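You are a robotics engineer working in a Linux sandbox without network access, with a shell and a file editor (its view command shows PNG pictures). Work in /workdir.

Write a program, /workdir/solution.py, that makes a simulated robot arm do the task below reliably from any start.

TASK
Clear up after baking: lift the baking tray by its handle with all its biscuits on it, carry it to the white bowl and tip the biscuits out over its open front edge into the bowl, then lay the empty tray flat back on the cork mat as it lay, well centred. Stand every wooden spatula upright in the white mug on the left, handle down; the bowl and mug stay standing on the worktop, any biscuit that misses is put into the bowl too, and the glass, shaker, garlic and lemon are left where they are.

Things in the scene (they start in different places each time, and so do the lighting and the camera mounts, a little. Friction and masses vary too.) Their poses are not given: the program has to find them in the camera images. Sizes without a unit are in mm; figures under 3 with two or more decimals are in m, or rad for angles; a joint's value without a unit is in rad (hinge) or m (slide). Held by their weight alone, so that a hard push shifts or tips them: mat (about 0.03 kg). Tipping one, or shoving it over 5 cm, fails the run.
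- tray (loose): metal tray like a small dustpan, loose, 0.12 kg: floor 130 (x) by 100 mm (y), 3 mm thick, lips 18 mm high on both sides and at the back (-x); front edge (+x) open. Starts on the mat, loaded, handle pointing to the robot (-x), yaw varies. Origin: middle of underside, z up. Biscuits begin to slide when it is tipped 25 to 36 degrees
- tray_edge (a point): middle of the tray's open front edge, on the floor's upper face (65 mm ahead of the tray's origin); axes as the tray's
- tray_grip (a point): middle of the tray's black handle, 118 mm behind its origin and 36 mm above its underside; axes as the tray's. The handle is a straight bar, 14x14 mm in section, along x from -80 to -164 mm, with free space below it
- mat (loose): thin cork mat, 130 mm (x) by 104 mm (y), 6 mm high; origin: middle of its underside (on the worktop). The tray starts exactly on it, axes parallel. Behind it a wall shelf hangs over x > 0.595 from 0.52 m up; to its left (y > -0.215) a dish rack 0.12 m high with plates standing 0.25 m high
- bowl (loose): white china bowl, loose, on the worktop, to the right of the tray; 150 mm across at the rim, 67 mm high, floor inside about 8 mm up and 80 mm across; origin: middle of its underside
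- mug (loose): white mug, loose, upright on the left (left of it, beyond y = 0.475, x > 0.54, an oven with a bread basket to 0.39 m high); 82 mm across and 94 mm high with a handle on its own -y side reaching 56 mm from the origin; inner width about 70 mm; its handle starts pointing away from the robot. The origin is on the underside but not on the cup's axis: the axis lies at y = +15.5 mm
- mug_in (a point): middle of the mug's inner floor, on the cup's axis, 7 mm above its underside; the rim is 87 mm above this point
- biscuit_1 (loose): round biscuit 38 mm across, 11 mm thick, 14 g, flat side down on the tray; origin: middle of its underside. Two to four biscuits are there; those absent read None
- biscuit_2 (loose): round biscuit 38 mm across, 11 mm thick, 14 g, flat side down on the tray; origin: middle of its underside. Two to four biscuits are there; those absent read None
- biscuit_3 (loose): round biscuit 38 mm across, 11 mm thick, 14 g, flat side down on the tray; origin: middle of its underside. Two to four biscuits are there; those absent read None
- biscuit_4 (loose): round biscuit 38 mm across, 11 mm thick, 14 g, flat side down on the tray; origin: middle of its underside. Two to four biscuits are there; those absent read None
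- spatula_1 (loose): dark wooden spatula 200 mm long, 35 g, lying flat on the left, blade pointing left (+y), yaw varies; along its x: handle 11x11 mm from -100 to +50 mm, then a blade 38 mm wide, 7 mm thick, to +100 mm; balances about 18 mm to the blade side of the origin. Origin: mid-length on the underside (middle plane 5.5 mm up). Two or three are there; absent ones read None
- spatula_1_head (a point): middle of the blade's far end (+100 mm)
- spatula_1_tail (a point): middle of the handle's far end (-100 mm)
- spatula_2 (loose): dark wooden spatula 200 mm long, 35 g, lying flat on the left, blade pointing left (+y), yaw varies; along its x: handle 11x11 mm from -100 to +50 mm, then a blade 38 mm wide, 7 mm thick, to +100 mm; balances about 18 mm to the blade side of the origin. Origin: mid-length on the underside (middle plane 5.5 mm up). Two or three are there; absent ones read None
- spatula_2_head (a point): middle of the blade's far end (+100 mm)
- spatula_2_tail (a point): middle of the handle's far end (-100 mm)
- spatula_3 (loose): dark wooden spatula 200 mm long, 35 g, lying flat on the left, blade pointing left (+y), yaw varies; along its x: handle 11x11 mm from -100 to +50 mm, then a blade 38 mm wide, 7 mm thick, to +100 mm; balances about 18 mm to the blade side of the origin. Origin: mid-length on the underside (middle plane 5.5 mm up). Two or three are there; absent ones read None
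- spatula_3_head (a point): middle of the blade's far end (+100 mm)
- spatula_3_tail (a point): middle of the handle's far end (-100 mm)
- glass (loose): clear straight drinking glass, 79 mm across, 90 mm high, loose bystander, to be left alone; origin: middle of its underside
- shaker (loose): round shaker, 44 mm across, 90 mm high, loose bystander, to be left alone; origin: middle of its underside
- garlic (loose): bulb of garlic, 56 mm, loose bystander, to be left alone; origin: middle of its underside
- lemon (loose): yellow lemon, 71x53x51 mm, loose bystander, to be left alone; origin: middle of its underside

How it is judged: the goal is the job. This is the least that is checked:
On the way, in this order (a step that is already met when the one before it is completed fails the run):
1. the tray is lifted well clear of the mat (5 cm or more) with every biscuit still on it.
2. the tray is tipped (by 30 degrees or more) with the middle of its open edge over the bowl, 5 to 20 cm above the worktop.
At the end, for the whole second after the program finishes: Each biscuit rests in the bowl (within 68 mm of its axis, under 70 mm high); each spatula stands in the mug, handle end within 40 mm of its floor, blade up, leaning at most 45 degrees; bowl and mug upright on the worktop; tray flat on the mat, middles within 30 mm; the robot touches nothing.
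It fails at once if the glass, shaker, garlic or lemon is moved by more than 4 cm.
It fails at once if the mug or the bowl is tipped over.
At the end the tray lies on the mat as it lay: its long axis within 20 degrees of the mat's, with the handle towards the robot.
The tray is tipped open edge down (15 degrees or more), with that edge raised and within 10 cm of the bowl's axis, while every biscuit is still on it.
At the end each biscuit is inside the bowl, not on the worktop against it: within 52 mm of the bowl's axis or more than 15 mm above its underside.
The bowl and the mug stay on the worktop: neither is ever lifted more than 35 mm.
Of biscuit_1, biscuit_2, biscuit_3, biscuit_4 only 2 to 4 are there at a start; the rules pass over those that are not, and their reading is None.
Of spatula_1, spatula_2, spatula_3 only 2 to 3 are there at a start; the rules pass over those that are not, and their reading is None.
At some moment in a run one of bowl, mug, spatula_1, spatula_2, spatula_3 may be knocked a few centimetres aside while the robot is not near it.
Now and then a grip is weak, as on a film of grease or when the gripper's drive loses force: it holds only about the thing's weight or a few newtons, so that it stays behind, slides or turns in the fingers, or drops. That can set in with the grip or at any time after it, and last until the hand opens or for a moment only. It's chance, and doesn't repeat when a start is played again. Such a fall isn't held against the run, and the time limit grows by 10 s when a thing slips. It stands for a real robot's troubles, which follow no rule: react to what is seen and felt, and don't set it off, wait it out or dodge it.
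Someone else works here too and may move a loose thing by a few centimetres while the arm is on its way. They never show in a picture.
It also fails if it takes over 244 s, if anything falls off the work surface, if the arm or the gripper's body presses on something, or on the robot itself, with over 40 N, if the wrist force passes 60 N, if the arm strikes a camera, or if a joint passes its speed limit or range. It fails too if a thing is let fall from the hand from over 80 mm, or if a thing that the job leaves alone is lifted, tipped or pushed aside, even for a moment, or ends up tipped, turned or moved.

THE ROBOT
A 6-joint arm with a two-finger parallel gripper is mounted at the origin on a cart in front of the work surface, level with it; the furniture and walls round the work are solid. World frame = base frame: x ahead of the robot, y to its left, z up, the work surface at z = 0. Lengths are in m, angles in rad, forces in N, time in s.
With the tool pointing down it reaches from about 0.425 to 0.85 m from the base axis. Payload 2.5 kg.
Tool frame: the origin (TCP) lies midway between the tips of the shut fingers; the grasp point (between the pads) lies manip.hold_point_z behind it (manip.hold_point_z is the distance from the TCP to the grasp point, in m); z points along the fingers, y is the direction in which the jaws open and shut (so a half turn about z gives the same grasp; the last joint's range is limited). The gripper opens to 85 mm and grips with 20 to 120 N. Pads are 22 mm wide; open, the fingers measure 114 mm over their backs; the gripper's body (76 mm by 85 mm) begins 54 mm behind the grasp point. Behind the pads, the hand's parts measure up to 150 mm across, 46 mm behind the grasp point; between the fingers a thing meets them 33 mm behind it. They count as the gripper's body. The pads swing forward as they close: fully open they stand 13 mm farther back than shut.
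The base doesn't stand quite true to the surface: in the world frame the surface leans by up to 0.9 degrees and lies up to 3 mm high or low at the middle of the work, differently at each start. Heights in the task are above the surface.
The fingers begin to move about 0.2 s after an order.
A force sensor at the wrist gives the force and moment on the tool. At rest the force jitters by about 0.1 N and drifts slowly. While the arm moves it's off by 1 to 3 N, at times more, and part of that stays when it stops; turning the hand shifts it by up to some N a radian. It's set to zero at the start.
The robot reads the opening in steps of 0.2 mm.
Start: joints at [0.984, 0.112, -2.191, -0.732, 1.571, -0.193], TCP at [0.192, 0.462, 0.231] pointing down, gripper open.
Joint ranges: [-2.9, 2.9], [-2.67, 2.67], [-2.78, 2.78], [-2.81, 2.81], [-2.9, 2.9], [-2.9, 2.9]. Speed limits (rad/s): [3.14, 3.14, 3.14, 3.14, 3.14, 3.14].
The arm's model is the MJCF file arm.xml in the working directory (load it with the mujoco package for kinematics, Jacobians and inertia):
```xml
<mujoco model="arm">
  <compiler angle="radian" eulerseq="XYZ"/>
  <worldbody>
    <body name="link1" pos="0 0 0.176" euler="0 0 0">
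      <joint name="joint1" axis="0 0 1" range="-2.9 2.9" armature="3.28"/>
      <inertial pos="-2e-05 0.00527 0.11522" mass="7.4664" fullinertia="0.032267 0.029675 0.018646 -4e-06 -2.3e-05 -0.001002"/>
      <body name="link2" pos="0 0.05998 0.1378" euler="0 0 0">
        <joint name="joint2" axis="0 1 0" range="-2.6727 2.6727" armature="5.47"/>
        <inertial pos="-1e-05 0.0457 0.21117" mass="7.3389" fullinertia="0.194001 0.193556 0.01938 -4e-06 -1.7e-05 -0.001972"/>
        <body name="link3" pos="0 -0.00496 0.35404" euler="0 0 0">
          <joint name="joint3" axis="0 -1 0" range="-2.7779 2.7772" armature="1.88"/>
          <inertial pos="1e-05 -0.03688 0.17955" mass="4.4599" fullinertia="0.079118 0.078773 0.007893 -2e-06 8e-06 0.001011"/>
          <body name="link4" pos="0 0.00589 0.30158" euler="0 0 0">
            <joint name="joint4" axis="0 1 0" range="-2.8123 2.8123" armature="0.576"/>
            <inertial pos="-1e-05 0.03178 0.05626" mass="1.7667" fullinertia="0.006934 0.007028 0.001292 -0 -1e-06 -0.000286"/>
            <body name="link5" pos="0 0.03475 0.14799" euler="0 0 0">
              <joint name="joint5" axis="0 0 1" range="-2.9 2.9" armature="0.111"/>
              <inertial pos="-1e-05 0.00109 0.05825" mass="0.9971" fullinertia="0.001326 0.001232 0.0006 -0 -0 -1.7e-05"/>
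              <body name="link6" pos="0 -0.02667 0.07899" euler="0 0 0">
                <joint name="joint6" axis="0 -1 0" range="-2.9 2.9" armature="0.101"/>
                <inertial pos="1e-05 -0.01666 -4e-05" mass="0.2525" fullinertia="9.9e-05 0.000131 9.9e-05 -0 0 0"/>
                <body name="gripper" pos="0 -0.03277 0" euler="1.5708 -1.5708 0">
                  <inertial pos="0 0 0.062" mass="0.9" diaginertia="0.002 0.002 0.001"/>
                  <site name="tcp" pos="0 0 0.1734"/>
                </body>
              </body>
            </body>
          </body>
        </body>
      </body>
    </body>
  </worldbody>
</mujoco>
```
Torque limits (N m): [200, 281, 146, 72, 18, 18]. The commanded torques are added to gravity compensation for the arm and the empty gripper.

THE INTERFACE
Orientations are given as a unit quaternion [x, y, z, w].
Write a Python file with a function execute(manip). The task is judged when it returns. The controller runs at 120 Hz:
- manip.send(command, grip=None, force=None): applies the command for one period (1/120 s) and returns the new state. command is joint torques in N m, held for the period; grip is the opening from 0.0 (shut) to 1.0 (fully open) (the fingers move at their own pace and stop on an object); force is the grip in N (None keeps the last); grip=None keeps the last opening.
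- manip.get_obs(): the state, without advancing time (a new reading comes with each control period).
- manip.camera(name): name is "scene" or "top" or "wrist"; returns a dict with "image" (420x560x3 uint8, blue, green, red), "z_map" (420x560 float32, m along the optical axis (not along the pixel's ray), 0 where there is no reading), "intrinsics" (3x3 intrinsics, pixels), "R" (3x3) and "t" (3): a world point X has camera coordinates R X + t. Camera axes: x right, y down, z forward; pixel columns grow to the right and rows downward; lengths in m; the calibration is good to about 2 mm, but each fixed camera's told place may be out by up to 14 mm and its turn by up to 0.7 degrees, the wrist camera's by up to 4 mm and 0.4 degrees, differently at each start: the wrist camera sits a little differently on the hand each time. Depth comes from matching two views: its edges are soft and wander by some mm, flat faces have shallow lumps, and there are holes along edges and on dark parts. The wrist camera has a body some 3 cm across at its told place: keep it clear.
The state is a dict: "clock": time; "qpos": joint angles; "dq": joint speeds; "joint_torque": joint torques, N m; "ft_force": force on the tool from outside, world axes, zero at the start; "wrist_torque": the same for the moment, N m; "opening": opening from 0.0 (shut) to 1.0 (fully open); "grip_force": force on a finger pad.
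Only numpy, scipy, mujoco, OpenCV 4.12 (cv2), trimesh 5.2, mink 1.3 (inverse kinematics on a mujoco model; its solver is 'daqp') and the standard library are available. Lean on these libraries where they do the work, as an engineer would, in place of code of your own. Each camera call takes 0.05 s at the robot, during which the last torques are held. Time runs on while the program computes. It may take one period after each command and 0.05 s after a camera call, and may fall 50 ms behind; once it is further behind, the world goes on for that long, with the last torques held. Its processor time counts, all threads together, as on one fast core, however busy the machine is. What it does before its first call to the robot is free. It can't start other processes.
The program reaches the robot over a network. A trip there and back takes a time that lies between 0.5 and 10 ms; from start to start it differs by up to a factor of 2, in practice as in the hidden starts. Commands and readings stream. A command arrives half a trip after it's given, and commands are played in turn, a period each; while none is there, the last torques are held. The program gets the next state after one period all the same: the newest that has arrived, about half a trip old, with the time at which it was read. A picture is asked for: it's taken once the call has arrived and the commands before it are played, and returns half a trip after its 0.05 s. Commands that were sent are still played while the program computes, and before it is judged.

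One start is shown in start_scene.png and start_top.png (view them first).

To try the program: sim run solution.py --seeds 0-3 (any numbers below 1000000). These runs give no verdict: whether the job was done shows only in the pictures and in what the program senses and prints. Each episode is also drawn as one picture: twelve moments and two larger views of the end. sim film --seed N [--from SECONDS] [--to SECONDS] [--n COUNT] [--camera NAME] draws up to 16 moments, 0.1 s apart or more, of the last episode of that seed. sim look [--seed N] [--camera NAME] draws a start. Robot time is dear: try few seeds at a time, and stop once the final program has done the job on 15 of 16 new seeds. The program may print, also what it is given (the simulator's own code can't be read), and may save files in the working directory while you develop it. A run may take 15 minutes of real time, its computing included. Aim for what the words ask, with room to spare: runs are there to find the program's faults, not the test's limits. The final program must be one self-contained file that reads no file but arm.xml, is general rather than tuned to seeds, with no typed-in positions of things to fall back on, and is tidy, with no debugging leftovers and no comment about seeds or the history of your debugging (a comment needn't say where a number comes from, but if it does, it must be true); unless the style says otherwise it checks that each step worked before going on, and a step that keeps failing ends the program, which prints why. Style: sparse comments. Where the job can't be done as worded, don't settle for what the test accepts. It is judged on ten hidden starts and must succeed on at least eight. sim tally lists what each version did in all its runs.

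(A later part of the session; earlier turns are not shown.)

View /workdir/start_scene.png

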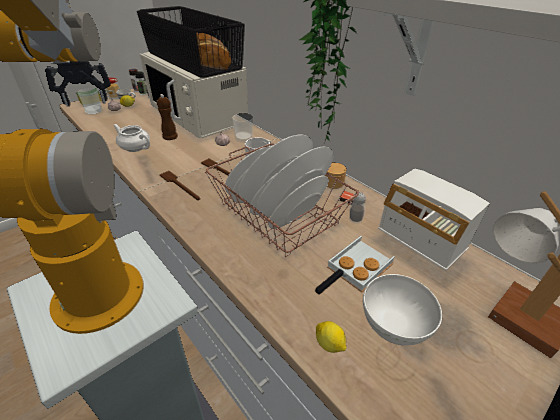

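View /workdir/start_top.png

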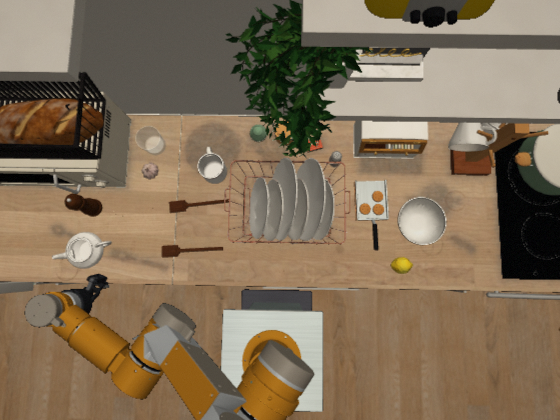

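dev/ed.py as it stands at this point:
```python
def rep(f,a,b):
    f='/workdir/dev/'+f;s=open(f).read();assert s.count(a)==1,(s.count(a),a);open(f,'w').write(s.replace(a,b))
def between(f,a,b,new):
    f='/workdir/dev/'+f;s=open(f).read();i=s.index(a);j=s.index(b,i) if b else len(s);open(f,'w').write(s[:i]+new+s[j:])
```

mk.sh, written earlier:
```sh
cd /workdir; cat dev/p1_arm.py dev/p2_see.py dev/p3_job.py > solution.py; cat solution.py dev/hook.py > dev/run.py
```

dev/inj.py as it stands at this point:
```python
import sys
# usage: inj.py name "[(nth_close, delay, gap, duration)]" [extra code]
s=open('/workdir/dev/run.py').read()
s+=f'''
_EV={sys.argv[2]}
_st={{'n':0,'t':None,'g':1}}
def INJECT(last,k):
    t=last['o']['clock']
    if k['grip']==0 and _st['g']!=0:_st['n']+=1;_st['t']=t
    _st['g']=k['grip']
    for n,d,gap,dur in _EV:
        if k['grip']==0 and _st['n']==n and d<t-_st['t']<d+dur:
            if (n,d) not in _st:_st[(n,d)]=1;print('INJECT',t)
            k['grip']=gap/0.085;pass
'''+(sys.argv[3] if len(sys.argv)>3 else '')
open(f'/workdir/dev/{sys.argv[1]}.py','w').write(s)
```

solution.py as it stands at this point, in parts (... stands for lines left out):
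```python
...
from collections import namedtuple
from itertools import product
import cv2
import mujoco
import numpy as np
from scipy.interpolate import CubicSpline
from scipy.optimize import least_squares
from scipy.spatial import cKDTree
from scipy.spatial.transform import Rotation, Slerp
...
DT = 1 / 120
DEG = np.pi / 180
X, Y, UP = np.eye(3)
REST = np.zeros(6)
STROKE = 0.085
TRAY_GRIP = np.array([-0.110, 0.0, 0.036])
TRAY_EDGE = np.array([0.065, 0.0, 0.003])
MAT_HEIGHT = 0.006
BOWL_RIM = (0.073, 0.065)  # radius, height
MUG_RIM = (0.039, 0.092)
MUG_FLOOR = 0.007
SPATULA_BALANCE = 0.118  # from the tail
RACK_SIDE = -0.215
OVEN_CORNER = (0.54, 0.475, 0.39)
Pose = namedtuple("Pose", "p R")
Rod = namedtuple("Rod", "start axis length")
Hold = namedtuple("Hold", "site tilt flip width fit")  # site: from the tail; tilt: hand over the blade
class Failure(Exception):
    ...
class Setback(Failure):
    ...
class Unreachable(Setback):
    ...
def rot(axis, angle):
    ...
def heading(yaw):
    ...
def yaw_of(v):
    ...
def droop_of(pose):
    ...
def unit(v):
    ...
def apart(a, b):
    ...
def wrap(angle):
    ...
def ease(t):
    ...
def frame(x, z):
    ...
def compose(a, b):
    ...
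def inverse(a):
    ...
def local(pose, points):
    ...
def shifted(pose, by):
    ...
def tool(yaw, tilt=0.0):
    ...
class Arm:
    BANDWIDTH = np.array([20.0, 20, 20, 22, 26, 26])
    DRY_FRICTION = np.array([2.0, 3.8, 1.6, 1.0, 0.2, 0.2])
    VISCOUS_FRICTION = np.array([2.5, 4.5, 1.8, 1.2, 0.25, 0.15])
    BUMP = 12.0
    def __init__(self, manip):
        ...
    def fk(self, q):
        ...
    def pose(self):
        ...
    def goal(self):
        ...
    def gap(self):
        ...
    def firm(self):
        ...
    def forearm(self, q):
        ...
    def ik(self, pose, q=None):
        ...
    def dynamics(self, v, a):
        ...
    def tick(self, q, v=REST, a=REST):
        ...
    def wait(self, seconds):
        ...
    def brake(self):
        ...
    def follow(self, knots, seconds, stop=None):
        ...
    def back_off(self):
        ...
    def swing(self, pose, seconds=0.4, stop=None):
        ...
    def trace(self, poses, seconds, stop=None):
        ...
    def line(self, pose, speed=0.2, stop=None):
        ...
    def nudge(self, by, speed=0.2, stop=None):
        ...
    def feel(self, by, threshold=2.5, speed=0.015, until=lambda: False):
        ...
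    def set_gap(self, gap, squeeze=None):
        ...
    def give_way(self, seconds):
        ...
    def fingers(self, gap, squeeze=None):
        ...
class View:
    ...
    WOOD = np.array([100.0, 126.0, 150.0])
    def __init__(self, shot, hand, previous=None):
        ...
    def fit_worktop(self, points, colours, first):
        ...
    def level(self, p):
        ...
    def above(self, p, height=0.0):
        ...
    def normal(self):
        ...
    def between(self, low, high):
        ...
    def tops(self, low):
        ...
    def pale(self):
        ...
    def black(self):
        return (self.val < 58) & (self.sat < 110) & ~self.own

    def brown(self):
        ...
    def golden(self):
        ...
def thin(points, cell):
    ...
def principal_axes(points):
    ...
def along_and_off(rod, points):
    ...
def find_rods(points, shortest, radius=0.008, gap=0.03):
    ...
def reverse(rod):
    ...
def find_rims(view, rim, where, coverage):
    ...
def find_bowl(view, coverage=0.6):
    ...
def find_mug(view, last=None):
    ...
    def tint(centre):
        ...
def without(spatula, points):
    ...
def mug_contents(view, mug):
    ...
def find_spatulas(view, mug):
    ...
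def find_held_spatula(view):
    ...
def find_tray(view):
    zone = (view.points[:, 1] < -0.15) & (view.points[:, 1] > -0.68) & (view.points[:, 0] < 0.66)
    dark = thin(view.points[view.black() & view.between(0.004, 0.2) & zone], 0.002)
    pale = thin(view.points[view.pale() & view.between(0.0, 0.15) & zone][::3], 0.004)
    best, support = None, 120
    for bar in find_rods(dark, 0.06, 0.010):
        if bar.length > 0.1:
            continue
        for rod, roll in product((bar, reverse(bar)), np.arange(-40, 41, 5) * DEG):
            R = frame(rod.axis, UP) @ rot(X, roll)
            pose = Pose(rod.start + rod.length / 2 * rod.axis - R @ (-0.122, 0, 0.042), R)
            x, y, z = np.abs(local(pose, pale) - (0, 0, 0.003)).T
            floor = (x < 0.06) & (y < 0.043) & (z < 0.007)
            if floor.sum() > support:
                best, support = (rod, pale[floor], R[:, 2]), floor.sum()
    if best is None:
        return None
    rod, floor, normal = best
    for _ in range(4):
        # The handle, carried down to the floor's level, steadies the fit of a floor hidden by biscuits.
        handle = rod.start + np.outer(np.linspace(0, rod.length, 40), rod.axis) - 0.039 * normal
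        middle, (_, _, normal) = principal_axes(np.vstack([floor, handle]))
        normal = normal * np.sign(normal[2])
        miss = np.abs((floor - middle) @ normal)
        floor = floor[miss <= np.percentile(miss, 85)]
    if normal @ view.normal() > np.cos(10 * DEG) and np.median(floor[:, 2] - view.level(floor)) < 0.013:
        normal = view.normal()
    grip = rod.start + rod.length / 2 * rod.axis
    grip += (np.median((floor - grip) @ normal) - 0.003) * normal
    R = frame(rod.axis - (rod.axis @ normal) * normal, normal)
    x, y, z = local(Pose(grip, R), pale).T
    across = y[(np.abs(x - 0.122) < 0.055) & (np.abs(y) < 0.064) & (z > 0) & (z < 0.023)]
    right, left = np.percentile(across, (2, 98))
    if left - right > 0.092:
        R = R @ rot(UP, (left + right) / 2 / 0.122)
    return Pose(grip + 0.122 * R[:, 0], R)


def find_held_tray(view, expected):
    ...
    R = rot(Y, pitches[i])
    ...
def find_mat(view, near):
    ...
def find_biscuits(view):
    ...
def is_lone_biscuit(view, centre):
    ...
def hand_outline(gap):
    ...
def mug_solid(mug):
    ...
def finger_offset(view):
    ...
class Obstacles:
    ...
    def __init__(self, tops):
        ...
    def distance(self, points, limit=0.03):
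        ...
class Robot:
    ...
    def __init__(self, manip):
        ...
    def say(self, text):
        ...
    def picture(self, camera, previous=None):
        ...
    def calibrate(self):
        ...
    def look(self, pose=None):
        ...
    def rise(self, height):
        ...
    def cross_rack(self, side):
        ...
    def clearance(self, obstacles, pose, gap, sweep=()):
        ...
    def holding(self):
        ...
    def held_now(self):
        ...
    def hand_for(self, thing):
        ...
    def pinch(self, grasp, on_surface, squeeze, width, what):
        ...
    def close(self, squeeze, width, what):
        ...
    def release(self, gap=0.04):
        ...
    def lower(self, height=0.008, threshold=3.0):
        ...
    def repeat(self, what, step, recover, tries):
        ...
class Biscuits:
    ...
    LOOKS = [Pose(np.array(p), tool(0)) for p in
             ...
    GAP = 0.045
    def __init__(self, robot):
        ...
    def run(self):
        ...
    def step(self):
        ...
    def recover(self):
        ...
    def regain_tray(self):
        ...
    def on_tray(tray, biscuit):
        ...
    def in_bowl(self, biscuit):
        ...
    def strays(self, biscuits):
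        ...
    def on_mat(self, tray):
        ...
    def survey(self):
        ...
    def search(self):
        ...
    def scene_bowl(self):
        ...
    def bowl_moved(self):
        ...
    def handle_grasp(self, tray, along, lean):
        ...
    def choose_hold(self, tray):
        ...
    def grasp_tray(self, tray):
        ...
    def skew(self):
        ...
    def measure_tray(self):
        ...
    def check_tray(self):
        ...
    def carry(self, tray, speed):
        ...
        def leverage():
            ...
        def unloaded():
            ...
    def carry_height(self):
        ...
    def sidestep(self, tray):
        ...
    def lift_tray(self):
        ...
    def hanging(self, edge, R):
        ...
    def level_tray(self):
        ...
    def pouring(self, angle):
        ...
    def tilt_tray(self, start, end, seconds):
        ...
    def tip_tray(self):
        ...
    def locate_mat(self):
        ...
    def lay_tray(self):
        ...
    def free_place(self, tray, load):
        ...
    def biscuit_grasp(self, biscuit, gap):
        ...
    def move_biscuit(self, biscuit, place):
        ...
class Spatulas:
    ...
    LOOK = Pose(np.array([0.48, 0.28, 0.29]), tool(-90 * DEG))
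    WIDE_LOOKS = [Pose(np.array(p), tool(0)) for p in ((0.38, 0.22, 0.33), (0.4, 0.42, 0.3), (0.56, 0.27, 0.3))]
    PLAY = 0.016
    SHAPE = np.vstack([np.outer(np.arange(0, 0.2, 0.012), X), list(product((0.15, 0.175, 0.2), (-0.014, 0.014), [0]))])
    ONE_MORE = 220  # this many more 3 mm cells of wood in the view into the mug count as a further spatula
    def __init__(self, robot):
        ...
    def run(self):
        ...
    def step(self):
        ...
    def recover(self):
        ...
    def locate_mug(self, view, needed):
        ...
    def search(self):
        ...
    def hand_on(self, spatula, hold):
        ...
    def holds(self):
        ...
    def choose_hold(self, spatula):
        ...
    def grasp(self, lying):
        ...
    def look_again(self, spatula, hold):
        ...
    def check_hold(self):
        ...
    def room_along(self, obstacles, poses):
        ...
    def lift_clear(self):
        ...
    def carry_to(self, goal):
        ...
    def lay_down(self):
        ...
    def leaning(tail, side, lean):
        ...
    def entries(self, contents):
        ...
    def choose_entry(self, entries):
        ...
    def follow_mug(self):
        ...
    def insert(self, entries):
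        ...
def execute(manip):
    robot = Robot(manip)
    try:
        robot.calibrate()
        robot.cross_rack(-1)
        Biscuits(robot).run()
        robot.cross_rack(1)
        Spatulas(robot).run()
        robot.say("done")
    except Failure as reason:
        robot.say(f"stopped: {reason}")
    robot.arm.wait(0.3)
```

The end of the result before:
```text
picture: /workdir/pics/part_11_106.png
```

```bash
cd /workdir && cat dev/off.py dev/hook.py dev/u.py dev/masks.py; python - <<'E'
s=open('/workdir/dev/run.py').read()
s=s.replace("        Biscuits(robot).run()\n        robot.cross_rack(1)\n        Spatulas(robot).run()\n","        Biscuits(robot).run()\n")
open('/workdir/dev/run_b.py','w').write(s)
E
sim run dev/run_b.py --seeds 106
```

View /workdir/pics/part_11_106.png

```text
import sys,pickle,time;sys.path[:0]=['/workdir','/workdir/dev']
from solution import *
np.set_printoptions(precision=4,suppress=True,linewidth=200)
import os;os.chdir('/workdir')
class M:
    def get_obs(s):return {'qpos':np.zeros(6)}
A=Arm(M())
def T(n,f,*a):
    t=time.process_time();r=f(*a);print('  ',n,f'{1e3*(time.process_time()-t):.0f}ms',r if n!='view' else (r.plane,r.gain));return r
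from u import shots
def views(n):
    v=None;V={}
    for i,(t,name,c,p) in enumerate(shots(n)):
        if name=='wrist': v=V[i]=View(c,Pose(*p),v);v.shot=c;v.t=t
    return V


import pickle as _pk, os as _os, traceback as _tb
_execute = execute
INJECT = None
def execute(manip):
    rec = {'shots': [], 'log': []}
    last = {}
    class M:
        hold_point_z = manip.hold_point_z
        def get_obs(s): return manip.get_obs()
        def send(s, *a, **k):
            if INJECT and 'o' in last: INJECT(last, k)
            o = manip.send(*a, **k); last['o'] = o
            rec['log'].append((o, k['grip'], last['arm'].q))
            if o['clock'] > 240: raise TimeoutError
            return o
        def camera(s, n):
            c = manip.camera(n); rec['shots'].append((last['o']['clock'], n, c, last['arm'].pose())); return c
    init = Arm.__init__
    def wrapped(s, m): init(s, m); last['arm'] = s
    Arm.__init__ = wrapped
    try: _execute(M())
    except Exception: print(_tb.format_exc())
    n = 0
    while True:
        try: _os.mkdir(f'data/R{n}'); break
        except FileExistsError: n += 1
    for i, (t, name, c, p) in enumerate(rec['shots']):
        c['z_map'] = c['z_map'].astype('f2')
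        _pk.dump((t, name, c, tuple(p)), open(f'data/R{n}/{i:03d}.pkl', 'wb'))
    np.save(f'data/R{n}/log.npy', np.array([np.r_[o['clock'], q, o['qpos'], o['ft_force'], o['wrist_torque'], o['opening'], o['grip_force'], g] for o, g, q in rec['log']]))
    print('record', n)
import numpy as np, pickle, cv2
def cloud(c):
    z=c['z_map'];K=c['intrinsics'];v,u=np.mgrid[:z.shape[0],:z.shape[1]]
    P=np.stack([(u-K[0,2])/K[0,0]*z,(v-K[1,2])/K[1,1]*z,z],-1)
    return (P-c['t'])@c['R']
def ortho(c,h=0,res=0.001,x=(0.25,0.95),y=(-0.8,0.7)):
    xs=np.arange(x[1],x[0],-res);ys=np.arange(y[1],y[0],-res)
    X,Y=np.meshgrid(xs,ys,indexing='ij');P=np.stack([X,Y,0*X+h],-1)@c['R'].T+c['t']
    K=c['intrinsics'];u=(K[0,0]*P[...,0]/P[...,2]+K[0,2]).astype('f');v=(K[1,1]*P[...,1]/P[...,2]+K[1,2]).astype('f')
    im=cv2.remap(c['image'],u,v,cv2.INTER_CUBIC)
    return im
def grid(im,res=0.001,x=(0.25,0.95),y=(-0.8,0.7)):
    for a in np.arange(-1,1,0.1):
        r=int((x[1]-a)/res);cc=int((y[1]-a)/res)
        cv2.line(im,(0,r),(im.shape[1],r),(0,255,0),1);cv2.putText(im,f'{a:.1f}',(0,r),0,0.5,(0,255,255))
        cv2.line(im,(cc,0),(cc,im.shape[0]),(0,255,0),1);cv2.putText(im,f'{a:.1f}',(cc,12),0,0.5,(0,255,255))
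    return im
def hmap(c,lo=-0.01,hi=0.12):
    P=cloud(c);h=np.clip((P[...,2]-lo)/(hi-lo),0,1)
    im=cv2.applyColorMap((h*255).astype('u1'),cv2.COLORMAP_TURBO);im[c['z_map']==0]=0
    return im
import glob
def shots(n):
    n=str(n)
    if n[0]=='r': return pickle.load(open(f'/workdir/data/{n}.pkl','rb'))['shots']
    S=[pickle.load(open(f,'rb')) for f in sorted(glob.glob(f'/workdir/data/R{n}/*.pkl'))]
    for s in S:s[2]['z_map']=s[2]['z_map'].astype('f4')
    return S
from off import *
rows=[]
for a in sys.argv[1:]:
    n,t=a.split(':');V=views(n);v=min(V.values(),key=lambda v:abs(v.t-float(t)));ok=v.shot['z_map']>0
    def im(a):
        o=np.zeros(ok.shape,'u1');o[ok]=np.clip(a,0,255);o=cv2.applyColorMap(o,cv2.COLORMAP_TURBO);o[~ok]=255;return o
    print(a,v.t,v.gain,v.plane)
    m=np.zeros(ok.shape+(3,),'u1');m[ok]=np.c_[v.pale(),v.golden(),v.brown()]*255
    rows.append(np.hstack([v.shot['image'],im(v.sat),im(v.height*2000),m]))
cv2.imwrite('pics/a.png',np.vstack(rows))
seed 106: ran (39.9 s, 0.05 s of it while the program computed)
  peaks (forces smoothed over 0.04 s; joint_speed as a share of its limit): {'wrist_N': 7.91, 'joint_speed': 0.7}
  printed:
       6.0 s  1 biscuits on the tray
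       7.5 s  setback: the tray is no longer where it was
      12.1 s  setback: the tray is no longer where it was
      38.2 s  tray on the mat, no biscuit outside the bowl, 2 seen in it
      38.2 s  done
    record 26
seed 106 drawn, picture: /workdir/pics/film_46_106.png
1 run
```

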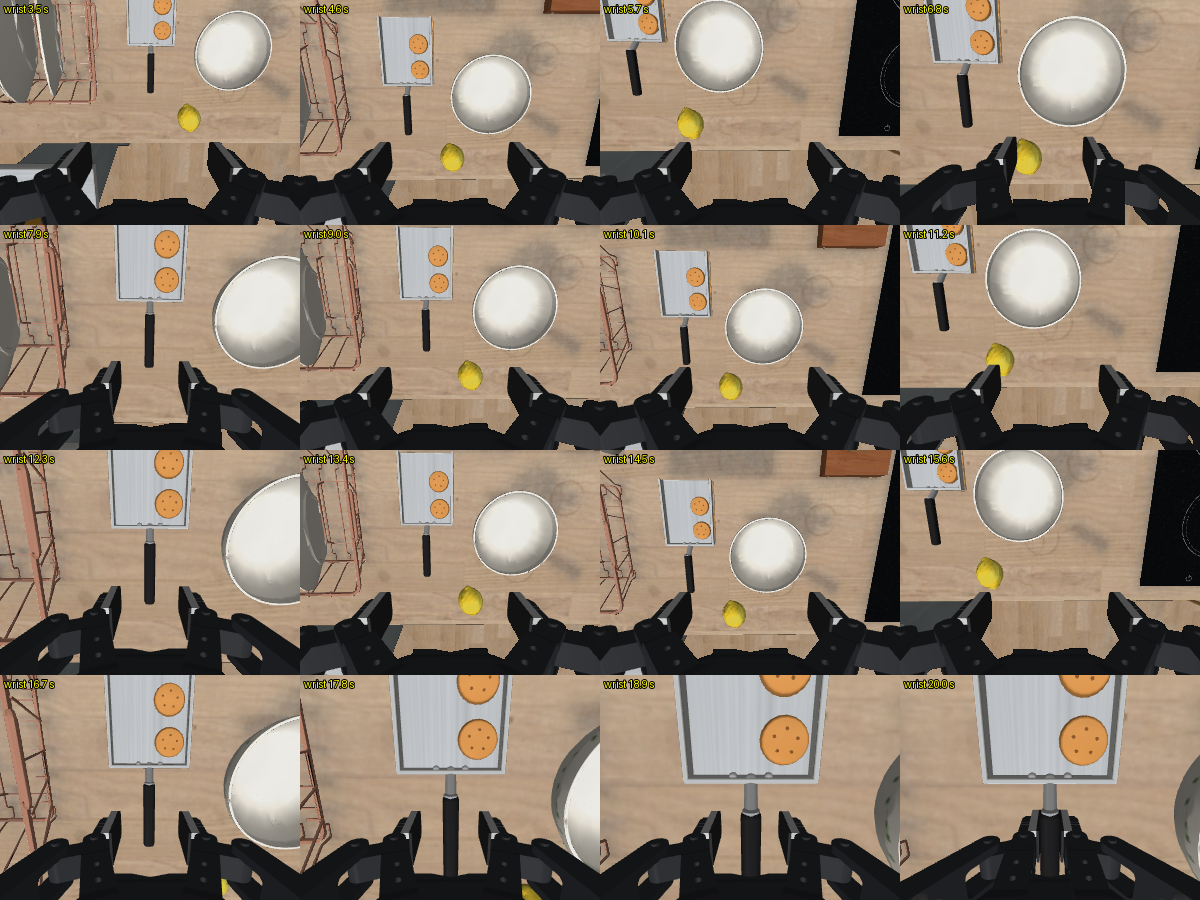

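```bash
cd /workdir/dev && cat > t5.py <<'E'
from off import *
V=views(sys.argv[1]); rows=[]
for i,v in V.items():
    if v.t>float(sys.argv[2]) or v.t<3: continue
    zone = (v.points[:, 1] < -0.15) & (v.points[:, 1] > -0.68) & (v.points[:, 0] < 0.66)
    dark = thin(v.points[v.black() & v.between(0.004, 0.2) & zone], 0.002)
    t=find_tray(v)
    print(i,round(v.t,1),v.gain,len(dark),[(r.start.round(3),round(r.length,3)) for r in find_rods(dark,0.02,0.010)],t and t.p)
    ok=v.shot['z_map']>0
    m=np.full(ok.shape+(3,),128,'u1');m[ok]=np.c_[v.pale(),v.black(),v.own]*255
    if len(rows)<4: rows.append(np.hstack([v.shot['image'],m]))
cv2.imwrite('pics/a.png',np.vstack(rows))
E
python t5.py 26 18
```

View /workdir/pics/a.png

```text
1 4.2 [1.1628 1.2353 1.25  ] 225 [(array([ 0.447, -0.313,  0.043]), np.float64(0.044))] None
2 5.1 [1.1765 1.2475 1.2712] 82 [(array([ 0.389, -0.316,  0.045]), np.float64(0.023))] None
3 6.0 [1.0989 1.156  1.1719] 601 [(array([ 0.449, -0.315,  0.044]), np.float64(0.08)), (array([ 0.449, -0.3  ,  0.027]), np.float64(0.067))] [ 0.5314 -0.3133  0.004 ]
5 7.5 [1.0417 1.1053 1.1278] 319 [(array([ 0.394, -0.313,  0.044]), np.float64(0.028)), (array([ 0.447, -0.313,  0.044]), np.float64(0.022))] None
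6 8.9 [1.1628 1.2353 1.25  ] 236 [(array([ 0.446, -0.313,  0.044]), np.float64(0.043))] None
7 9.9 [1.1765 1.2475 1.2712] 81 [] None
8 10.7 [1.0989 1.156  1.1719] 693 [(array([ 0.449, -0.315,  0.043]), np.float64(0.08)), (array([ 0.445, -0.311,  0.024]), np.float64(0.067))] [ 0.5312 -0.3142  0.0038]
9 12.0 [1.0417 1.1053 1.1278] 320 [(array([ 0.447, -0.315,  0.046]), np.float64(0.085))] [ 0.5271 -0.3137  0.0036]
10 13.5 [1.1628 1.2353 1.25  ] 241 [(array([ 0.446, -0.313,  0.044]), np.float64(0.043))] None
11 14.5 [1.1765 1.2475 1.2712] 77 [(array([ 0.391, -0.313,  0.044]), np.float64(0.021))] None
12 15.3 [1.0989 1.156  1.1719] 685 [(array([ 0.449, -0.315,  0.044]), np.float64(0.08)), (array([ 0.449, -0.299,  0.027]), np.float64(0.07))] [ 0.5313 -0.3145  0.004 ]
13 16.5 [1.0417 1.115  1.1278] 342 [(array([ 0.447, -0.315,  0.046]), np.float64(0.085))] [ 0.5268 -0.3138  0.0036]
```

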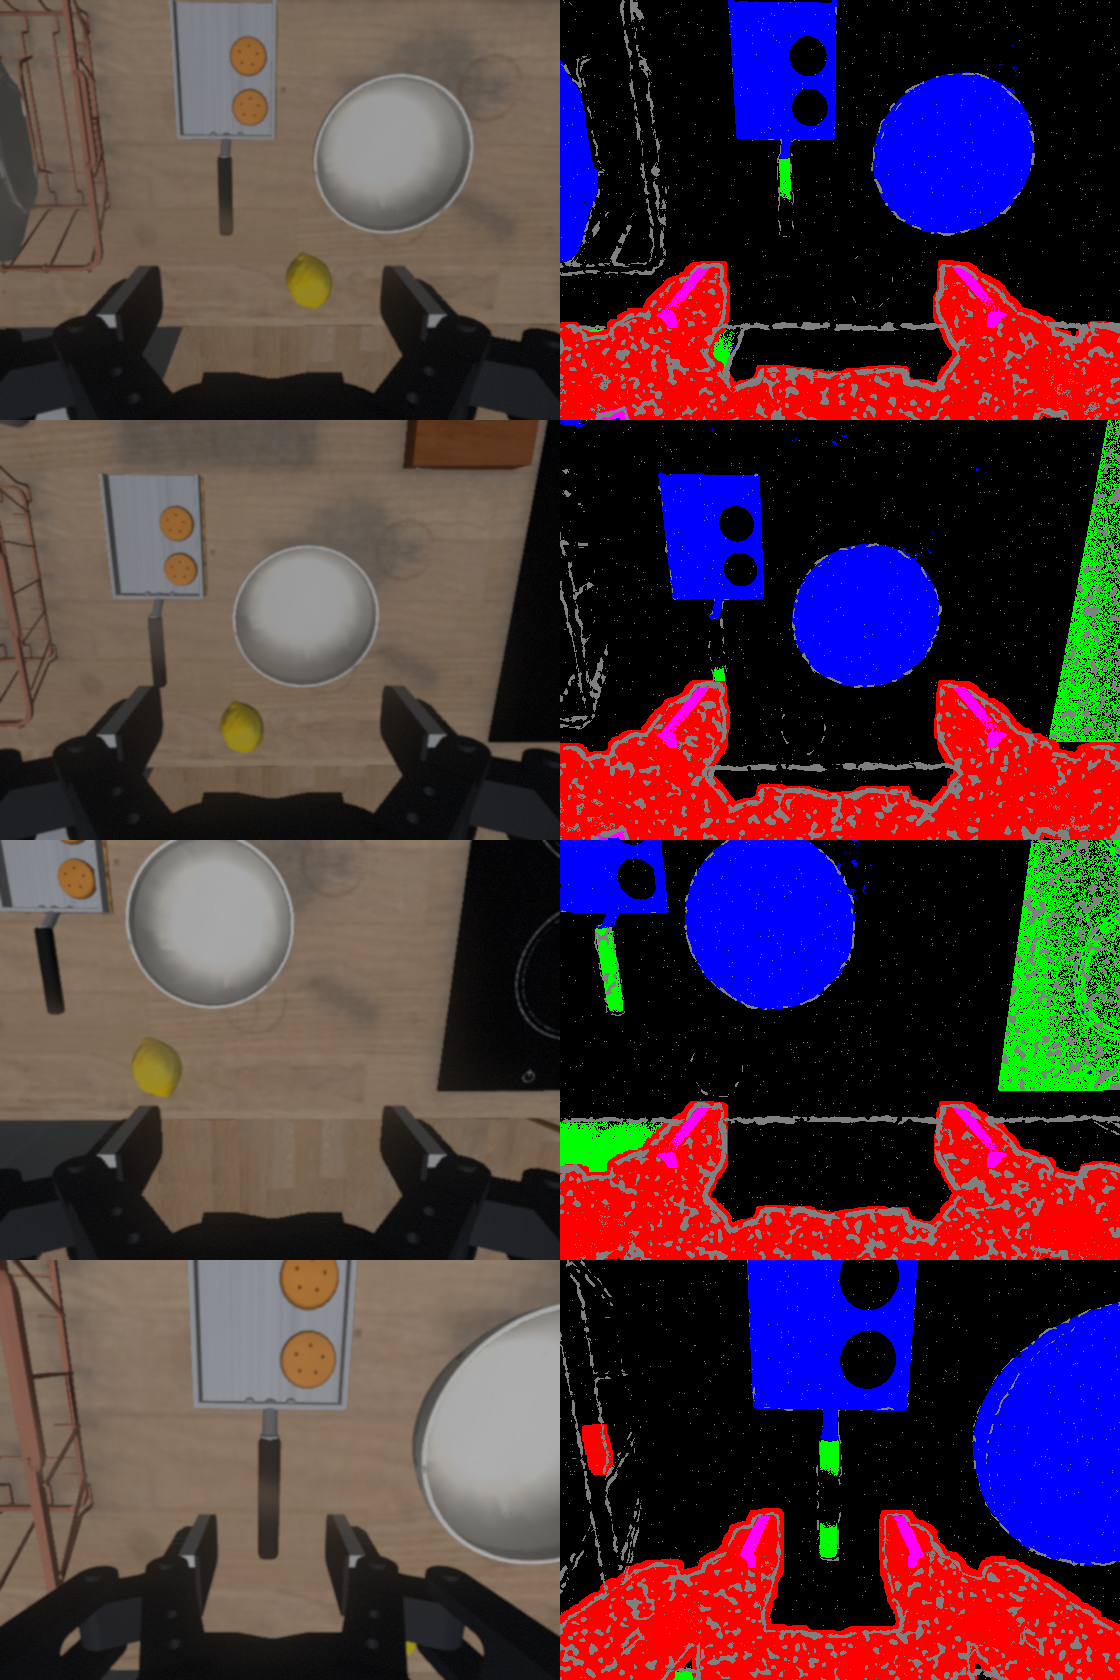

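```bash
cd /workdir/dev && cat > t6.py <<'E'
from off import *
V=views(26)
for i in (1,2,5):
    v=V[i];p=v.points
    def st(n,m): print(i,n,m.sum(),*[f'{k} {np.percentile(a[m],(2,25,50,75,98))}' for k,a in (('h',v.hue),('s',v.sat),('v',v.val))])
    h=(np.abs(p[:,1]+0.314)<0.005)&(p[:,0]>0.368)&(p[:,0]<0.445)&(v.height>0.04)
    st('handle',h); st('glare',h&(v.val>70))
    st('neck',(np.abs(p[:,1]+0.314)<0.003)&(p[:,0]>0.452)&(p[:,0]<0.462)&(v.height>0.015))
    st('rack',(p[:,1]>-0.235)&(p[:,1]<-0.2)&(v.height>0.03))
    st('top',v.between(-.002,.002))
E
python t6.py; ls /workdir/data
```

```text
1 handle 5173 h [  0.  12.  16.  21. 160.] s [10. 30. 59. 79. 99.] v [ 18.  26.  35.  55. 143.]
1 glare 550 h [13. 15. 17. 26. 38.] s [ 9. 12. 32. 85. 92.] v [ 71.  76.  90. 112. 166.]
1 neck 68 h [10.   14.75 17.   21.   25.66] s [12.   15.   17.   21.   54.88] v [ 95.   100.   103.   105.25 114.94]
1 rack 2563 h [ 9. 10. 10. 11. 14.] s [ 90. 112. 116. 119. 125.] v [ 81. 112. 139. 148. 154.]
1 top 108958 h [14. 15. 16. 16. 17.] s [65. 81. 84. 88. 93.] v [124. 146. 150. 154. 161.]
2 handle 582 h [11. 14. 15. 16. 18.] s [62.62 70.   75.5  80.   92.  ] v [48. 60. 79. 88. 93.]
2 glare 361 h [13. 14. 15. 16. 17.] s [62.2 70.  75.  79.  86. ] v [72. 80. 85. 90. 93.]
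2 neck 60 h [12. 15. 16. 18. 23.] s [18.18 21.   24.5  27.   40.64] v [ 94.18 100.   106.   108.25 113.  ]
2 rack 1246 h [ 9. 10. 10. 11. 14.] s [ 93. 113. 117. 119. 127.] v [ 77.8  99.  136.  148.5 153. ]
2 top 110870 h [14. 15. 16. 16. 17.] s [63. 79. 84. 88. 94.] v [117. 142. 150. 155. 163.]
5 handle 3468 h [  0.  12.  15.  17. 165.] s [13. 49. 66. 77. 88.] v [14. 21. 51. 56. 82.]
5 glare 448 h [13. 14. 15. 16. 17.] s [77. 81. 83. 85. 89.] v [71. 76. 79. 81. 85.]
5 neck 157 h [10. 15. 17. 19. 21.] s [14.12 17.   18.   19.   22.  ] v [ 99. 105. 106. 107. 108.]
5 rack 6710 h [ 9.  9. 10. 10. 13.] s [ 90. 115. 117. 120. 131.] v [ 65.  89. 144. 149. 152.]
5 top 100843 h [14. 15. 15. 16. 17.] s [70. 82. 86. 88. 93.] v [127. 147. 151. 155. 160.]
R0
R1
R10
R11
R12
R13
R14
R15
R16
R17
R18
R19
R2
R20
R21
R22
R23
R24
R25
R26
R3
R4
R5
R6
R7
R8
R9
g0.pkl
g1.pkl
g2.pkl
g3.pkl
g4.pkl
g5.pkl
r0.pkl
r1.pkl
r2.pkl
w0.pkl
```

```bash
cd /workdir/dev && cp ../solution.py old_solution.py && python - <<'E'
from ed import *
f='/workdir/dev/p2_see.py'
rep(f,'''        return (self.val < 58) & (self.sat < 110) & ~self.own
''','''        glare = (self.val < 115) & (self.sat < 100) & ~self.pale() & (self.height > 0.025)
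        return (((self.val < 58) & (self.sat < 110)) | glare) & ~self.own
''')
rep(f,"find_rods(dark, 0.06, 0.010)","find_rods(dark, 0.05, 0.010, 0.05)")
rep(f,'''    x, y, z = local(Pose(grip, R), pale).T
    across =''','''    x, y, z = local(Pose(grip, R), pale).T
    lip = x[(np.abs(x - 0.057) < 0.025) & (np.abs(np.abs(y) - 0.027) < 0.013) & (z > 0.008) & (z < 0.023)]
    if rod.length < 0.076 and len(lip) > 5:
        # Part of the handle is missed, so its middle is taken from the back lip.
        shift = np.percentile(lip, 25) - 0.058
        grip, x = grip + shift * R[:, 0], x - shift
    across =''')
E
sh mk.sh; cat > t7.py <<'E'
from off import *
import old_solution as O, solution as S
for n in range(0,27):
  try: sh=shots(n)
  except Exception as e: continue
  v=vo=None
  for i,(t,name,c,p) in enumerate(sh):
    if name!='wrist': continue
    p=Pose(*p)
    if p.p[1]>-0.1 and t>10: break
    v=View(c,p,v); vo=O.View(c,p,vo)
    if t<3 or p.p[2]<0.125 or p.R[2,2]>-0.85: continue
    a,b=O.find_tray(vo),find_tray(v)
    if a is None and b is None: print(n,round(t,1),'both none',p.p.round(2));continue
    if a is None or b is None: print(n,round(t,1),'old',a and a.p,'new',b and b.p);continue
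    d=np.linalg.norm(a.p-b.p);r=Rotation.from_matrix(a.R.T@b.R).magnitude()/DEG
    if d>0.0015 or r>1: print(n,round(t,1),'diff',(b.p-a.p),round(r,1))
E
python t7.py
```

```text
0 25.5 both none [ 0.47 -0.44  0.28]
4 31.6 both none [ 0.47 -0.44  0.28]
9 16.4 both none [ 0.47 -0.43  0.23]
9 61.8 both none [ 0.47 -0.44  0.23]
9 99.0 both none [ 0.33 -0.34  0.32]
11 14.1 both none [ 0.37 -0.3   0.17]
11 14.8 both none [ 0.37 -0.3   0.18]
12 35.2 both none [ 0.47 -0.49  0.23]
12 48.8 both none [ 0.47 -0.44  0.28]
12 49.6 both none [ 0.47 -0.5   0.23]
12 63.5 both none [ 0.47 -0.44  0.28]
14 3.4 both none [0.58 0.31 0.24]
15 3.5 both none [0.62 0.31 0.24]
16 3.4 both none [0.58 0.29 0.25]
17 3.4 both none [0.59 0.31 0.24]
21 26.8 both none [ 0.47 -0.44  0.28]
22 27.0 both none [ 0.47 -0.44  0.28]
23 33.7 both none [ 0.47 -0.44  0.28]
24 26.5 both none [ 0.47 -0.44  0.28]
25 26.5 both none [ 0.47 -0.44  0.28]
26 4.2 both none [ 0.42 -0.36  0.26]
26 5.1 both none [ 0.47 -0.44  0.28]
26 8.9 both none [ 0.43 -0.36  0.26]
26 9.9 both none [ 0.47 -0.44  0.28]
26 13.5 both none [ 0.43 -0.36  0.26]
26 14.5 both none [ 0.47 -0.44  0.28]
26 36.4 both none [ 0.43 -0.36  0.26]
26 37.4 both none [ 0.47 -0.44  0.28]
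Traceback (most recent call last):
  File "<stdin>", line 3, in <module>
  File "/workdir/dev/ed.py", line 2, in rep
    f='/workdir/dev/'+f;s=open(f).read();assert s.count(a)==1,(s.count(a),a);open(f,'w').write(s.replace(a,b))
                          ~~~~^^^
FileNotFoundError: [Errno 2] No such file or directory: '/workdir/dev//workdir/dev/p2_see.py'
```

```bash
cd /workdir/dev && python - <<'E'
from ed import *
f='p2_see.py'
rep(f,'''        return (self.val < 58) & (self.sat < 110) & ~self.own
''','''        glare = (self.val < 115) & (self.sat < 100) & ~self.pale() & (self.height > 0.025)
        return (((self.val < 58) & (self.sat < 110)) | glare) & ~self.own
''')
rep(f,"find_rods(dark, 0.06, 0.010)","find_rods(dark, 0.05, 0.010, 0.05)")
rep(f,'''    x, y, z = local(Pose(grip, R), pale).T
    across =''','''    x, y, z = local(Pose(grip, R), pale).T
    lip = x[(np.abs(x - 0.057) < 0.025) & (np.abs(np.abs(y) - 0.027) < 0.013) & (z > 0.008) & (z < 0.023)]
    if rod.length < 0.076 and len(lip) > 5:
        # Part of the handle is missed, so its middle is taken from the back lip.
        shift = np.percentile(lip, 25) - 0.058
        grip, x = grip + shift * R[:, 0], x - shift
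    across =''')
E
cd /workdir; sh dev/mk.sh; cd dev; python t7.py; python t5.py 26 18
```

```text
0 25.5 both none [ 0.47 -0.44  0.28]
0 26.3 diff [-0.0021  0.0017 -0.    ] 0.0
1 3.9 diff [-0.0016  0.0002 -0.0001] 0.1
2 25.3 diff [-0.0017 -0.0003  0.0001] 0.1
4 31.6 old None new [ 0.5213 -0.2949 -0.0015]
5 3.9 diff [-0.002  -0.0001 -0.    ] 0.1
6 35.3 diff [-0.0015  0.      0.    ] 0.1
7 3.9 diff [-0.002  -0.0001 -0.    ] 0.1
7 37.1 diff [-0.0019  0.0003 -0.0001] 0.1
9 15.5 diff [0.0037 0.0052 0.0004] 2.7
9 16.4 both none [ 0.47 -0.43  0.23]
9 27.4 diff [-0.0015  0.0011 -0.0001] 0.2
9 47.5 diff [-0.0018  0.0018  0.0005] 0.1
9 61.8 both none [ 0.47 -0.44  0.23]
9 97.0 diff [-0.0019 -0.0001  0.    ] 0.1
9 99.0 old None new [ 0.5228 -0.3105  0.0066]
11 14.1 both none [ 0.37 -0.3   0.17]
11 14.8 both none [ 0.37 -0.3   0.18]
11 52.7 diff [-0.005   0.0004  0.    ] 0.1
12 3.9 diff [-0.0017  0.0001 -0.0001] 0.1
12 34.1 diff [-0.0016  0.0002 -0.    ] 0.0
12 35.2 old None new [ 0.478  -0.2906  0.0111]
12 48.8 old None new [ 0.5013 -0.2229 -0.0065]
12 49.6 old None new [ 0.4788 -0.2934  0.0111]
12 63.5 both none [ 0.47 -0.44  0.28]
14 3.4 both none [0.58 0.31 0.24]
15 3.5 both none [0.62 0.31 0.24]
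16 3.4 both none [0.58 0.29 0.25]
17 3.4 both none [0.59 0.31 0.24]
19 4.0 diff [-0.0026  0.0001  0.    ] 0.3
19 25.7 diff [-0.0037 -0.0001 -0.    ] 0.2
21 26.8 old None new [ 0.5077 -0.2916  0.0036]
22 4.2 diff [-0.002  -0.0001 -0.0001] 0.2
22 26.1 diff [-0.0016  0.     -0.    ] 0.3
22 27.0 both none [ 0.47 -0.44  0.28]
22 27.9 diff [-0.0017 -0.0002  0.0001] 0.1
23 33.7 old None new [ 0.515  -0.3028  0.0081]
24 26.5 old None new [ 0.5066 -0.2951  0.0036]
24 28.5 diff [0.0023 0.0043 0.0054] 11.7
25 26.5 old None new [ 0.5213 -0.3115  0.0046]
26 4.2 old None new [ 0.5281 -0.3116  0.0033]
26 5.1 old None new [ 0.5292 -0.3102  0.0034]
26 6.0 diff [-0.0022 -0.0005  0.0004] 0.3
26 8.9 old None new [ 0.5285 -0.3117  0.0032]
26 9.9 old None new [ 0.5306 -0.3103  0.0034]
26 13.5 old None new [ 0.5291 -0.3118  0.0033]
26 14.5 old None new [ 0.5285 -0.3103  0.0035]
26 15.3 diff [-0.0021 -0.0001  0.    ] 0.1
26 36.4 old None new [ 0.5302 -0.3102  0.0032]
26 37.4 old None new [ 0.5324 -0.3092  0.0034]
1 4.2 [1.1628 1.2353 1.25  ] 728 [(array([ 0.448, -0.314,  0.044]), np.float64(0.084)), (array([ 0.58 , -0.195,  0.07 ]), np.float64(0.064)), (array([ 0.443, -0.321,  0.025]), np.float64(0.084)), (array([ 0.48 , -0.207,  0.084]), np.float64(0.093)), (array([ 0.412, -0.186,  0.026]), np.float64(0.036)), (array([ 0.36 , -0.196,  0.106]), np.float64(0.041))] [ 0.5281 -0.3116  0.0033]
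2 5.1 [1.1765 1.2475 1.2712] 750 [(array([ 0.447, -0.314,  0.043]), np.float64(0.076)), (array([ 0.484, -0.183,  0.047]), np.float64(0.134)), (array([ 0.403, -0.181,  0.031]), np.float64(0.047)), (array([ 0.598, -0.171,  0.027]), np.float64(0.04)), (array([ 0.442, -0.298,  0.027]), np.float64(0.067)), (array([ 0.446, -0.18 ,  0.025]), np.float64(0.021))] [ 0.5292 -0.3102  0.0034]
3 6.0 [1.0989 1.156  1.1719] 725 [(array([ 0.45 , -0.315,  0.045]), np.float64(0.086)), (array([ 0.449, -0.299,  0.031]), np.float64(0.086))] [ 0.5293 -0.3139  0.0044]
5 7.5 [1.0417 1.1053 1.1278] 1169 [(array([ 0.447, -0.314,  0.045]), np.float64(0.087)), (array([ 0.532, -0.208,  0.091]), np.float64(0.148)), (array([ 0.447, -0.195,  0.058]), np.float64(0.077)), (array([ 0.518, -0.222,  0.117]), np.float64(0.124)), (array([ 0.485, -0.182,  0.031]), np.float64(0.048)), (array([ 0.53 , -0.463,  0.027]), np.float64(0.096))] [ 0.5258 -0.3135  0.0036]
6 8.9 [1.1628 1.2353 1.25  ] 736 [(array([ 0.448, -0.314,  0.044]), np.float64(0.084)), (array([ 0.453, -0.205,  0.087]), np.float64(0.086)), (array([ 0.573, -0.209,  0.101]), np.float64(0.05)), (array([ 0.411, -0.184,  0.022]), np.float64(0.056)), (array([ 0.362, -0.152,  0.11 ]), np.float64(0.044))] [ 0.5285 -0.3117  0.0032]
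7 9.9 [1.1765 1.2475 1.2712] 756 [(array([ 0.448, -0.314,  0.043]), np.float64(0.079)), (array([ 0.442, -0.186,  0.053]), np.float64(0.082)), (array([ 0.599, -0.173,  0.031]), np.float64(0.041)), (array([ 0.407, -0.18 ,  0.03 ]), np.float64(0.048)), (array([ 0.406, -0.189,  0.077]), np.float64(0.05))] [ 0.5306 -0.3103  0.0034]
8 10.7 [1.0989 1.156  1.1719] 813 [(array([ 0.45 , -0.315,  0.044]), np.float64(0.085)), (array([ 0.449, -0.297,  0.029]), np.float64(0.086))] [ 0.5297 -0.3143  0.0039]
9 12.0 [1.0417 1.1053 1.1278] 1187 [(array([ 0.447, -0.314,  0.045]), np.float64(0.086)), (array([ 0.531, -0.209,  0.097]), np.float64(0.153)), (array([ 0.536, -0.197,  0.072]), np.float64(0.055)), (array([ 0.511, -0.433,  0.035]), np.float64(0.077)), (array([ 0.528, -0.22 ,  0.116]), np.float64(0.056)), (array([ 0.447, -0.188,  0.036]), np.float64(0.04))] [ 0.5266 -0.3134  0.0035]
10 13.5 [1.1628 1.2353 1.25  ] 759 [(array([ 0.447, -0.314,  0.044]), np.float64(0.081)), (array([ 0.577, -0.193,  0.068]), np.float64(0.05)), (array([ 0.446, -0.305,  0.025]), np.float64(0.084)), (array([ 0.445, -0.206,  0.092]), np.float64(0.039)), (array([ 0.362, -0.156,  0.112]), np.float64(0.043)), (array([ 0.414, -0.185,  0.023]), np.float64(0.087))] [ 0.5291 -0.3118  0.0033]
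11 14.5 [1.1765 1.2475 1.2712] 734 [(array([ 0.447, -0.314,  0.043]), np.float64(0.081)), (array([ 0.492, -0.179,  0.046]), np.float64(0.139)), (array([ 0.412, -0.182,  0.026]), np.float64(0.065)), (array([ 0.598, -0.173,  0.029]), np.float64(0.035)), (array([ 0.491, -0.187,  0.063]), np.float64(0.142)), (array([ 0.434, -0.3  ,  0.028]), np.float64(0.045))] [ 0.5285 -0.3103  0.0035]
12 15.3 [1.0989 1.156  1.1719] 818 [(array([ 0.45 , -0.316,  0.044]), np.float64(0.086)), (array([ 0.448, -0.3  ,  0.031]), np.float64(0.084))] [ 0.5292 -0.3146  0.004 ]
13 16.5 [1.0417 1.115  1.1278] 1148 [(array([ 0.447, -0.314,  0.045]), np.float64(0.087)), (array([ 0.545, -0.211,  0.108]), np.float64(0.078)), (array([ 0.448, -0.183,  0.026]), np.float64(0.084)), (array([ 0.531, -0.204,  0.084]), np.float64(0.059)), (array([ 0.511, -0.44 ,  0.029]), np.float64(0.054)), (array([ 0.489, -0.228,  0.127]), np.float64(0.036))] [ 0.526  -0.3137  0.0036]
```

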